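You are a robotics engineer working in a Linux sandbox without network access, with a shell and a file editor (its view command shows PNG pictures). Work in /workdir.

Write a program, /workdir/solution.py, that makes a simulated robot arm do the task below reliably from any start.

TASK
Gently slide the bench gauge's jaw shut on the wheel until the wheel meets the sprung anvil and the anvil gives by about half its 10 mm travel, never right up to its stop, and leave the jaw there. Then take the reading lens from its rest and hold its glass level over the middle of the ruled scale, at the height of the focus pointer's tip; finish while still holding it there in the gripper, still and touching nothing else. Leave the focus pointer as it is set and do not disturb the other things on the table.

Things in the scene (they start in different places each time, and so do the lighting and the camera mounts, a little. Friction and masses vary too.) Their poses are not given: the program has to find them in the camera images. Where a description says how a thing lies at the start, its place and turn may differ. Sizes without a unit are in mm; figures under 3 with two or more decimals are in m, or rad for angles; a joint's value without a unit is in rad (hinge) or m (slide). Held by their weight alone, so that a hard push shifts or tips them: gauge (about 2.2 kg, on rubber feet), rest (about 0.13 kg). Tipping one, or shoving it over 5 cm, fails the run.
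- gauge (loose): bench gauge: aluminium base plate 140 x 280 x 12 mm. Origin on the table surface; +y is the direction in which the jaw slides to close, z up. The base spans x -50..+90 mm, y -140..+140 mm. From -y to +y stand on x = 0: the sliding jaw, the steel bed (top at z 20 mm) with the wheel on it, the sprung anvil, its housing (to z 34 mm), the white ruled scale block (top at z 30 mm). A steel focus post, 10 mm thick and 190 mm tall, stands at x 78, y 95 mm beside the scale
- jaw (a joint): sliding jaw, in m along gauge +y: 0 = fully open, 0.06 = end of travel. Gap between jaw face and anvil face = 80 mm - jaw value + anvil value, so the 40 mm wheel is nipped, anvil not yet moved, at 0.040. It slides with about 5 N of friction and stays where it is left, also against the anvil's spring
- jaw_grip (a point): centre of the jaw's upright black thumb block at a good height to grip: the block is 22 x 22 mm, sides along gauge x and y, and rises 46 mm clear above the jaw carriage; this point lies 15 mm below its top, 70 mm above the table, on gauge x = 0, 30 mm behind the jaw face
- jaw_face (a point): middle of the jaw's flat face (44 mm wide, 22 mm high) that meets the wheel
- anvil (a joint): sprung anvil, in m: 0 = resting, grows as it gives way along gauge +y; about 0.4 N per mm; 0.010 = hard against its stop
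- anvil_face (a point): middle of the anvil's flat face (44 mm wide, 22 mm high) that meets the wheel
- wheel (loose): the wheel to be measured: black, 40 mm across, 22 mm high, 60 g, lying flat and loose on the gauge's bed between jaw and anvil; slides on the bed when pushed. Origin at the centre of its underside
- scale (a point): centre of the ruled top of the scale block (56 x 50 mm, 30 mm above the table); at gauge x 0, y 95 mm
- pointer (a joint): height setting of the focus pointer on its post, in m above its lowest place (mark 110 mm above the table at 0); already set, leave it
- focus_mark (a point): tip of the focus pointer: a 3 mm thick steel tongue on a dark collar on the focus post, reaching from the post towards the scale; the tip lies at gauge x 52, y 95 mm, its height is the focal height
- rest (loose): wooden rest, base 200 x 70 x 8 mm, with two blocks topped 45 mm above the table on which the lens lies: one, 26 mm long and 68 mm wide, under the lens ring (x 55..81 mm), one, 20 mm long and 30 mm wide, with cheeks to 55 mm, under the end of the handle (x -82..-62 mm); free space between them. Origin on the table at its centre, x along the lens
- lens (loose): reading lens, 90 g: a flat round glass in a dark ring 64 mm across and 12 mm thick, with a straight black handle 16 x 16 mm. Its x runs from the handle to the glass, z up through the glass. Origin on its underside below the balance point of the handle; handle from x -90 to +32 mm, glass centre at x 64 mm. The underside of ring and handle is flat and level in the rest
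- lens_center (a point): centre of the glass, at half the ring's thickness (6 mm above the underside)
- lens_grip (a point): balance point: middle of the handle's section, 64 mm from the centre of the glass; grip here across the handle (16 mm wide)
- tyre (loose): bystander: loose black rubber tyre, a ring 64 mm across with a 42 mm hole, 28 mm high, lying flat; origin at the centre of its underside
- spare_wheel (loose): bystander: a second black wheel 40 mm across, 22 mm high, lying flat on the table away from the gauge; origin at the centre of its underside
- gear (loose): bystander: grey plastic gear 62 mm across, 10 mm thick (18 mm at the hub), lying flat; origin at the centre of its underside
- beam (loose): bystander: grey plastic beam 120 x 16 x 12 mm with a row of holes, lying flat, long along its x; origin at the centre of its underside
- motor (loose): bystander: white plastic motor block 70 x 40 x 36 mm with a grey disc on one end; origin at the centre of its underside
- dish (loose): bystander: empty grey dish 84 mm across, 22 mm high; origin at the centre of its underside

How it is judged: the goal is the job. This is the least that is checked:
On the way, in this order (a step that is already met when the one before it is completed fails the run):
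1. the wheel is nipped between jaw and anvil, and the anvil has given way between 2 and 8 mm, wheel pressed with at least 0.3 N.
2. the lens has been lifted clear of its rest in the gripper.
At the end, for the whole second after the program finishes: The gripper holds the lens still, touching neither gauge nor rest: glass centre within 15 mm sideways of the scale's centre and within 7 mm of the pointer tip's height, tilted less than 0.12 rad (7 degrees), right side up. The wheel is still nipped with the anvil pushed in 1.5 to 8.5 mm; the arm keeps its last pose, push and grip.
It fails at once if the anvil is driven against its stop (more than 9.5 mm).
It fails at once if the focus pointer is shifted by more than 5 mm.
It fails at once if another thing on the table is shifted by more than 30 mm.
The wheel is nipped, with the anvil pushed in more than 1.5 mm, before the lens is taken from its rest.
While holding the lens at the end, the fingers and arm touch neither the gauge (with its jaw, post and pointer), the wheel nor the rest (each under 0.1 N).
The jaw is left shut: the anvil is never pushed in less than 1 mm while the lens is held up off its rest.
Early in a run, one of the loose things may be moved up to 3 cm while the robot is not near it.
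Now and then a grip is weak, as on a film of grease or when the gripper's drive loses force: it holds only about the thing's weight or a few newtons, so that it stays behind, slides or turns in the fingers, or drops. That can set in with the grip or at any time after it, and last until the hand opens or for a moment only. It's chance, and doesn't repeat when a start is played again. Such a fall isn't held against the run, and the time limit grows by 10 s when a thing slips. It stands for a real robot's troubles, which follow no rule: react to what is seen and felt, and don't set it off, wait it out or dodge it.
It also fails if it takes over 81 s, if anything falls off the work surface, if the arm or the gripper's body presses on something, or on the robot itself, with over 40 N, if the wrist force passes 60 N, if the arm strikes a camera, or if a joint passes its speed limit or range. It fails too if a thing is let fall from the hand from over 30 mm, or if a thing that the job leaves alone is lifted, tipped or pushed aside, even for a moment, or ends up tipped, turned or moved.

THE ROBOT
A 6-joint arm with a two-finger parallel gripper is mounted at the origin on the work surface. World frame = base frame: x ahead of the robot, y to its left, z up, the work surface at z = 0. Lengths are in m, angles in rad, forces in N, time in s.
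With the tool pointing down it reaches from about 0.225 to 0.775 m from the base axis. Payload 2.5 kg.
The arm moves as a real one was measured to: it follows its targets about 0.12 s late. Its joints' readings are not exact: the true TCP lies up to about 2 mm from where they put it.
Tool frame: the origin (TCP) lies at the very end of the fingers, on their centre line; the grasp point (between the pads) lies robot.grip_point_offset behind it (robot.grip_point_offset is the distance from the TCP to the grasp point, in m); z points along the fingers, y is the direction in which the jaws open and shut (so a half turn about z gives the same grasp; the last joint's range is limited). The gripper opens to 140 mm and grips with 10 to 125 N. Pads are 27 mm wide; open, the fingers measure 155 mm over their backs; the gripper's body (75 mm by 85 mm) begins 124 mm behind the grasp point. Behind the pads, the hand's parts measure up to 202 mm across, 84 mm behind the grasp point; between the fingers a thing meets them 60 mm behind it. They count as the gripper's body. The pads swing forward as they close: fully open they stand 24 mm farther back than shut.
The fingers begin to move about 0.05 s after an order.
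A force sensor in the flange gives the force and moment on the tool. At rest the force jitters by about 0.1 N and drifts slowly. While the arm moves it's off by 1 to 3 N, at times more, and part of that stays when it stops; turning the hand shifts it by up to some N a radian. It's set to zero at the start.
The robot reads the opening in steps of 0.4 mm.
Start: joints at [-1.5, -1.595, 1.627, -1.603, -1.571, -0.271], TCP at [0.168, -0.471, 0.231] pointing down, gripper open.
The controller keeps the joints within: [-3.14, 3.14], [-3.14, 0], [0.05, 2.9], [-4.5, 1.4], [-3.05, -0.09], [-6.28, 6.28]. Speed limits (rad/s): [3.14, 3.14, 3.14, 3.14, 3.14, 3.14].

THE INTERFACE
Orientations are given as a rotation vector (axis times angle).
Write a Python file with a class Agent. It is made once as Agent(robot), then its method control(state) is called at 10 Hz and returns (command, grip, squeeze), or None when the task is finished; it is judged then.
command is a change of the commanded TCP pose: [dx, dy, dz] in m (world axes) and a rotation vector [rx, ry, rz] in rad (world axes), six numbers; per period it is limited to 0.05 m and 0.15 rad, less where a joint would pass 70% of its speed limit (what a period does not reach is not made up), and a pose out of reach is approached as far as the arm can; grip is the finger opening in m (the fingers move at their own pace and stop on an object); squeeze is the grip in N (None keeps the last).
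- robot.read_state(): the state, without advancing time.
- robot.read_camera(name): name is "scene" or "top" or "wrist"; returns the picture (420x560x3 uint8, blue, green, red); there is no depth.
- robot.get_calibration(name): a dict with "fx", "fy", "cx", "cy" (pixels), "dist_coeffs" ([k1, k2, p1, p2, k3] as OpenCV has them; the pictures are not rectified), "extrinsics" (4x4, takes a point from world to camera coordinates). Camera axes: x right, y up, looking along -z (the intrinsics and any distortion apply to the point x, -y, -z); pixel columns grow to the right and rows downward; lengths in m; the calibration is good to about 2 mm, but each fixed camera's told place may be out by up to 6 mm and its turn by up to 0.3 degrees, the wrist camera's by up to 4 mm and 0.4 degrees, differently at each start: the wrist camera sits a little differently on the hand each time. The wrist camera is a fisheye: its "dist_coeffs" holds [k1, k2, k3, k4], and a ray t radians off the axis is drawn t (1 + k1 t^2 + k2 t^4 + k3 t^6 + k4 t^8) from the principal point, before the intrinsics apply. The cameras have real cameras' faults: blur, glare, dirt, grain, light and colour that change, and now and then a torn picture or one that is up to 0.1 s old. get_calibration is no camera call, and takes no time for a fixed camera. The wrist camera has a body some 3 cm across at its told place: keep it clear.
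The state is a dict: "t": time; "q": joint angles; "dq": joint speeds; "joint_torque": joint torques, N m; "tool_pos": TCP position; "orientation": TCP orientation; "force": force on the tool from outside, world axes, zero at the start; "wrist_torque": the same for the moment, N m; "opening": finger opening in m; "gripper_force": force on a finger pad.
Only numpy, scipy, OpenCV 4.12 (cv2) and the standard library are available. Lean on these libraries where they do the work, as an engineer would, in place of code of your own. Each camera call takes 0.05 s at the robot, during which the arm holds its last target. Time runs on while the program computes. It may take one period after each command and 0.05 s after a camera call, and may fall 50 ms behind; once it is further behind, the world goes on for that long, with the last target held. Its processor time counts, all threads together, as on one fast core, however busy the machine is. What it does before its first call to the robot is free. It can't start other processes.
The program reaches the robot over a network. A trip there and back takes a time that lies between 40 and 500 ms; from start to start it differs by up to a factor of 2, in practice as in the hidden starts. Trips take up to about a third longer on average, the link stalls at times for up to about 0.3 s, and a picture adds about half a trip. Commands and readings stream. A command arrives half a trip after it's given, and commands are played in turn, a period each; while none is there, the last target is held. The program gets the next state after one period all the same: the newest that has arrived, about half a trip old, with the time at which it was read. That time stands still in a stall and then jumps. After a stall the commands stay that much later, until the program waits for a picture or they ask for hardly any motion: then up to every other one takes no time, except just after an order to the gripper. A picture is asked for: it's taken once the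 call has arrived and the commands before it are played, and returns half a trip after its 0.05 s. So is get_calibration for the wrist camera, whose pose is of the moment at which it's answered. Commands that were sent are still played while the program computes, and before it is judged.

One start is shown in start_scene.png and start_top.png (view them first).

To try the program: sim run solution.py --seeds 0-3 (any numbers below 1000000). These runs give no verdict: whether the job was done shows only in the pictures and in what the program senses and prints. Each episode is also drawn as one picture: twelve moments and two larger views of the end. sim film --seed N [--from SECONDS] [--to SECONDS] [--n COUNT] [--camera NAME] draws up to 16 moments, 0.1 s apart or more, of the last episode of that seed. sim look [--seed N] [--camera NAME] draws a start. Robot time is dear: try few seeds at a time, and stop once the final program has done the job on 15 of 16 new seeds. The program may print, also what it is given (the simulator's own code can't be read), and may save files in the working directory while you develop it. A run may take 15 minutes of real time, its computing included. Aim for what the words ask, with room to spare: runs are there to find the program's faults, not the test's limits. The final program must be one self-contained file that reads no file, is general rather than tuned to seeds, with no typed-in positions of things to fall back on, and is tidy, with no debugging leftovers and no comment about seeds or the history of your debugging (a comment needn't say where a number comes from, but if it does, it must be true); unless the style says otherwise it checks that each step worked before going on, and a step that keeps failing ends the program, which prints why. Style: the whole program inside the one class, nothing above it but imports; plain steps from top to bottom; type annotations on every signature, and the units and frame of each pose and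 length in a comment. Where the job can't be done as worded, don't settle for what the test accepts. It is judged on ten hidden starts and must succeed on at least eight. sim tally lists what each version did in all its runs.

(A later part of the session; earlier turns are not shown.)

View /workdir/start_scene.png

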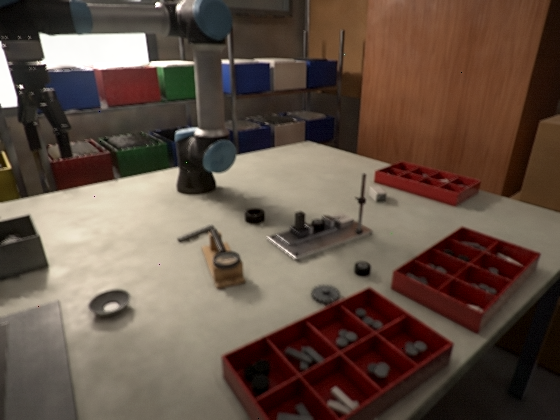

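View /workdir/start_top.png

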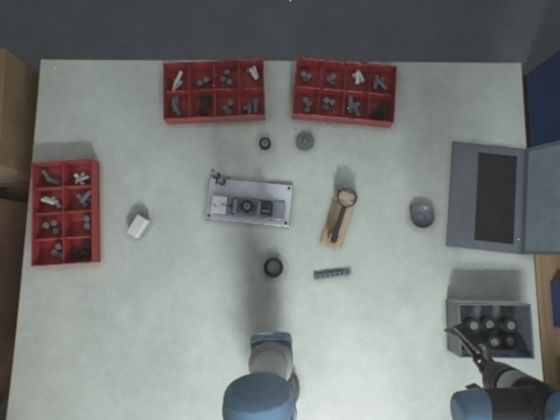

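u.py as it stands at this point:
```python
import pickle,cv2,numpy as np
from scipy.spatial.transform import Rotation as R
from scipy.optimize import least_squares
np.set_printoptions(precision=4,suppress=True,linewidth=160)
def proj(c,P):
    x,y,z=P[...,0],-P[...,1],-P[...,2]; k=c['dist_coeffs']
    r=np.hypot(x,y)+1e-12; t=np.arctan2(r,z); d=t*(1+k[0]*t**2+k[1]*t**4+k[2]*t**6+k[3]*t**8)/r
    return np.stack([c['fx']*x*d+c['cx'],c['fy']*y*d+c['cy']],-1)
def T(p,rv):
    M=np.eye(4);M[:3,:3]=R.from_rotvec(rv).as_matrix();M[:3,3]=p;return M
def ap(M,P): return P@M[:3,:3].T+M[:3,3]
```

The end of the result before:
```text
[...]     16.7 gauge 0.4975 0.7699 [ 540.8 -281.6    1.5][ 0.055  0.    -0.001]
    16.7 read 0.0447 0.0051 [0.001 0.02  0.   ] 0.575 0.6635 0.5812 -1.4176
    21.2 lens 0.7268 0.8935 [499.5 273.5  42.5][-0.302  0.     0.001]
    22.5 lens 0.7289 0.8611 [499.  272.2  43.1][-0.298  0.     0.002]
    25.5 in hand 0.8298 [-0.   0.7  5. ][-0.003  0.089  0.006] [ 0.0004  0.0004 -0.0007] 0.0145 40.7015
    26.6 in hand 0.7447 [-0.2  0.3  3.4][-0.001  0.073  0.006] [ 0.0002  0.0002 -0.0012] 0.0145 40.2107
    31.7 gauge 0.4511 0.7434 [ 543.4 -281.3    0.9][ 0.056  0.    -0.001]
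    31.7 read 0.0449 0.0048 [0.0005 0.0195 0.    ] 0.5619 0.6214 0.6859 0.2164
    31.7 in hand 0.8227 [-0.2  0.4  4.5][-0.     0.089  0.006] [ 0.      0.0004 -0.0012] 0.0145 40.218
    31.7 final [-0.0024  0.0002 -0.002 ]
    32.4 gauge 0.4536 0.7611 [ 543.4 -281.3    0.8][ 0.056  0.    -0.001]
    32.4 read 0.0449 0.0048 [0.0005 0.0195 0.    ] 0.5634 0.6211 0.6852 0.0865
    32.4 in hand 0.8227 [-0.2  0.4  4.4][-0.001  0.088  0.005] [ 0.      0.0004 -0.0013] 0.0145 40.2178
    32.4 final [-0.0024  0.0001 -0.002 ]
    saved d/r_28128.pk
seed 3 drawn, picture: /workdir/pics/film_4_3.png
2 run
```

View /workdir/pics/film_4_3.png

```bash
cd /workdir; cat > h.py <<'E'
from u import *
import importlib,solution
class Rb: grip_point_offset=0.0188
A=solution.Agent(Rb())
def load(n):
    rec,log=pickle.load(open(f'd/r_{n}.pk','rb'))
    for r in rec: r['v']=A.make_view(r['im'],r['camera'],r['optics'])
    return rec,log
def show(r,items,f=4,gain=None,box=None):
    im=r['im']; gain=gain or 150/np.median(im)
    im=cv2.resize(np.clip(im*gain,0,255).astype('u1'),None,fx=f,fy=f,interpolation=cv2.INTER_CUBIC); al=[]
    for w,p in items:
        _,px,n=A.draw(r['v'],w,p); al.append(px)
        for q in px: cv2.circle(im,tuple(np.rint((q+.5)*f-.5).astype(int)),1,(0,0,255),-1)
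    if box is None:
        al=np.vstack(al);box=np.r_[np.maximum(al.min(0)-12,0),al.max(0)+12]
    b=(np.array(box)*f).astype(int); return im[b[1]:b[3],b[0]:b[2]]
def tile(ims,n,name='m.png'):
    H=max(i.shape[0] for i in ims);W=max(i.shape[1] for i in ims)
    ims=[np.pad(i,((0,H-i.shape[0]),(0,W-i.shape[1]),(0,0))) for i in ims]
    while len(ims)%n: ims.append(ims[0]*0)
    cv2.imwrite(name,np.vstack([np.hstack(ims[k:k+n]) for k in range(0,len(ims),n)]))
def fm(a): return str(np.round(a[:3,3]*1e3,1))+str(np.round(R.from_matrix(a[:3,:3]).as_euler('ZYX'),3))
E
python3 -c "
from h import *
rec,log=load(28128)
print(len(rec))
r2,_=load(97831)
tile([show(rec[i],[],4,box=(190,20,350,260)) for i in (5,8,11,12,13)]+[show(r2[0],[],4,box=(170,120,330,330))],3)
for s,t,o in log[75:175:2]: print(round(s['t'],1),s['tool_pos'],s['force'])
"
```

View /workdir/m.png

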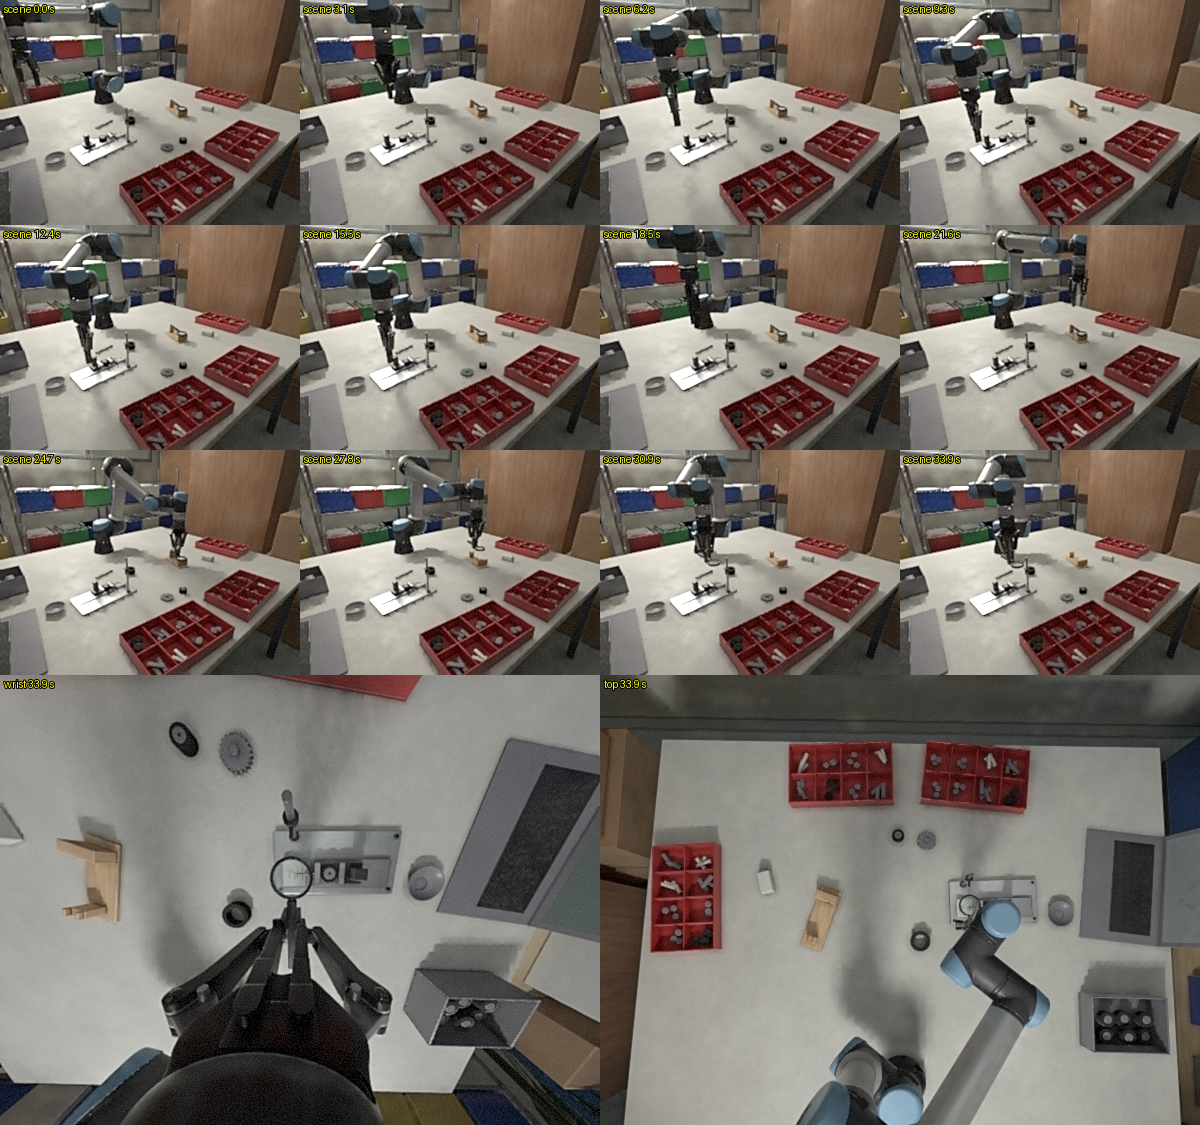

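```text
16
9.0 [ 0.5468 -0.3918  0.0755] [-1.0787 -1.5755 -0.6637]
9.2 [ 0.5468 -0.3918  0.067 ] [-1.8443 -1.7325 -0.6119]
9.4 [ 0.5468 -0.3917  0.0645] [-2.1791 -1.5825 -0.2939]
9.6 [ 0.5468 -0.391   0.0644] [-2.088  -1.7068 -0.1095]
9.8 [ 0.5467 -0.3894  0.0644] [-1.4681 -1.822  -0.0847]
9.9 [ 0.5465 -0.3868  0.0644] [-1.6241 -1.8977  0.0195]
10.2 [ 0.5463 -0.3834  0.0644] [-1.4914 -1.9333 -0.5522]
10.3 [ 0.5461 -0.3797  0.0645] [-1.4469 -7.3933 -3.1233]
10.6 [ 0.5459 -0.3755  0.0645] [-0.2392 -6.4203 -3.1852]
10.8 [ 0.5456 -0.3709  0.0645] [ 0.466  -7.0672 -3.8405]
11.0 [ 0.5454 -0.3658  0.0645] [-0.1162 -6.6832 -3.3875]
11.1 [ 0.5452 -0.3627  0.0645] [ 0.6477 -6.5926 -4.0132]
11.4 [ 0.5449 -0.3564  0.0645] [ 0.2557 -6.6414 -3.7701]
11.6 [ 0.5447 -0.3525  0.0645] [ 0.4919 -7.0866 -4.0095]
11.8 [ 0.5445 -0.3491  0.0644] [ 0.6648 -7.0634 -4.4972]
12.0 [ 0.5443 -0.3463  0.0644] [ 1.1651 -6.395  -4.4418]
12.2 [ 0.5443 -0.3446  0.0644] [ 1.0032 -6.8409 -4.5661]
12.4 [ 0.5442 -0.3438  0.0644] [ 1.2766 -6.8329 -4.1402]
12.6 [ 0.5442 -0.3437  0.0645] [ 0.9436 -6.9539 -4.023 ]
13.0 [ 0.5442 -0.3437  0.0644] [ 0.9559 -6.8378 -4.2916]
13.2 [ 0.5442 -0.3435  0.0645] [ 0.9392 -6.8465 -4.0491]
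13.4 [ 0.5442 -0.3427  0.0645] [ 0.9877 -6.9074 -4.1902]
13.6 [ 0.5441 -0.3413  0.0645] [ 1.0637 -6.8863 -4.8835]
13.8 [ 0.544  -0.34    0.0644] [ 0.6395 -7.7082 -4.076 ]
14.0 [ 0.544  -0.3388  0.0645] [ 1.011  -7.7691 -4.4194]
14.2 [ 0.5439 -0.3382  0.0644] [ 0.8933 -7.8795 -4.5749]
14.4 [ 0.5439 -0.3381  0.0644] [ 1.0484 -8.0418 -4.8475]
14.8 [ 0.5439 -0.3381  0.0644] [ 0.8375 -7.8053 -4.6528]
15.1 [ 0.5439 -0.3376  0.0645] [ 0.7417 -8.5168 -4.7518]
15.3 [ 0.5439 -0.3367  0.0645] [ 1.0994 -8.6682 -4.8173]
15.5 [ 0.5438 -0.3366  0.0644] [ 1.2308 -8.6836 -4.9277]
15.9 [ 0.5438 -0.3366  0.0645] [ 0.8397 -8.3831 -4.8385]
16.1 [ 0.5439 -0.3383  0.0644] [-1.7936 -1.4276 -1.0598]
16.3 [ 0.5441 -0.3428  0.0644] [-1.6164 -1.6005  0.028 ]
16.5 [ 0.5442 -0.3436  0.0644] [-1.8853 -1.4655 -0.4277]
17.0 [ 0.5441 -0.3436  0.0645] [-1.7906 -1.3844 -0.8317]
17.2 [ 0.544  -0.3435  0.0765] [-1.1912 -0.8068 -2.1545]
17.4 [ 0.5443 -0.3438  0.1167] [-1.7416 -1.8572 -2.2252]
17.6 [ 0.5446 -0.344   0.1699] [-2.0344 -1.0539 -0.3113]
17.8 [ 0.5445 -0.344   0.2114] [-1.342  -1.2805  1.364 ]
18.0 [ 0.5442 -0.3427  0.2243] [-1.3595 -2.0891 -0.4456]
18.2 [ 0.543  -0.3319  0.2249] [-1.1051 -3.0772 -0.6396]
18.4 [ 0.5406 -0.3076  0.225 ] [-2.1943 -2.4315 -1.0781]
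18.6 [ 0.5369 -0.2705  0.225 ] [-0.9528 -1.0649 -0.6157]
18.8 [ 0.5322 -0.2224  0.2251] [-1.7752 -1.5855 -0.8216]
19.0 [ 0.5265 -0.1654  0.2251] [-2.1332 -1.5786 -0.3019]
19.2 [ 0.5202 -0.1024  0.2251] [-0.9305 -1.4641 -1.119 ]
19.4 [ 0.5135 -0.0362  0.2251] [-0.9192 -2.2284 -1.088 ]
19.6 [0.5068 0.0301 0.2251] [-1.4768 -0.65   -0.3062]
19.8 [0.5005 0.0907 0.2251] [-0.2036 -1.4879 -0.5575]
```

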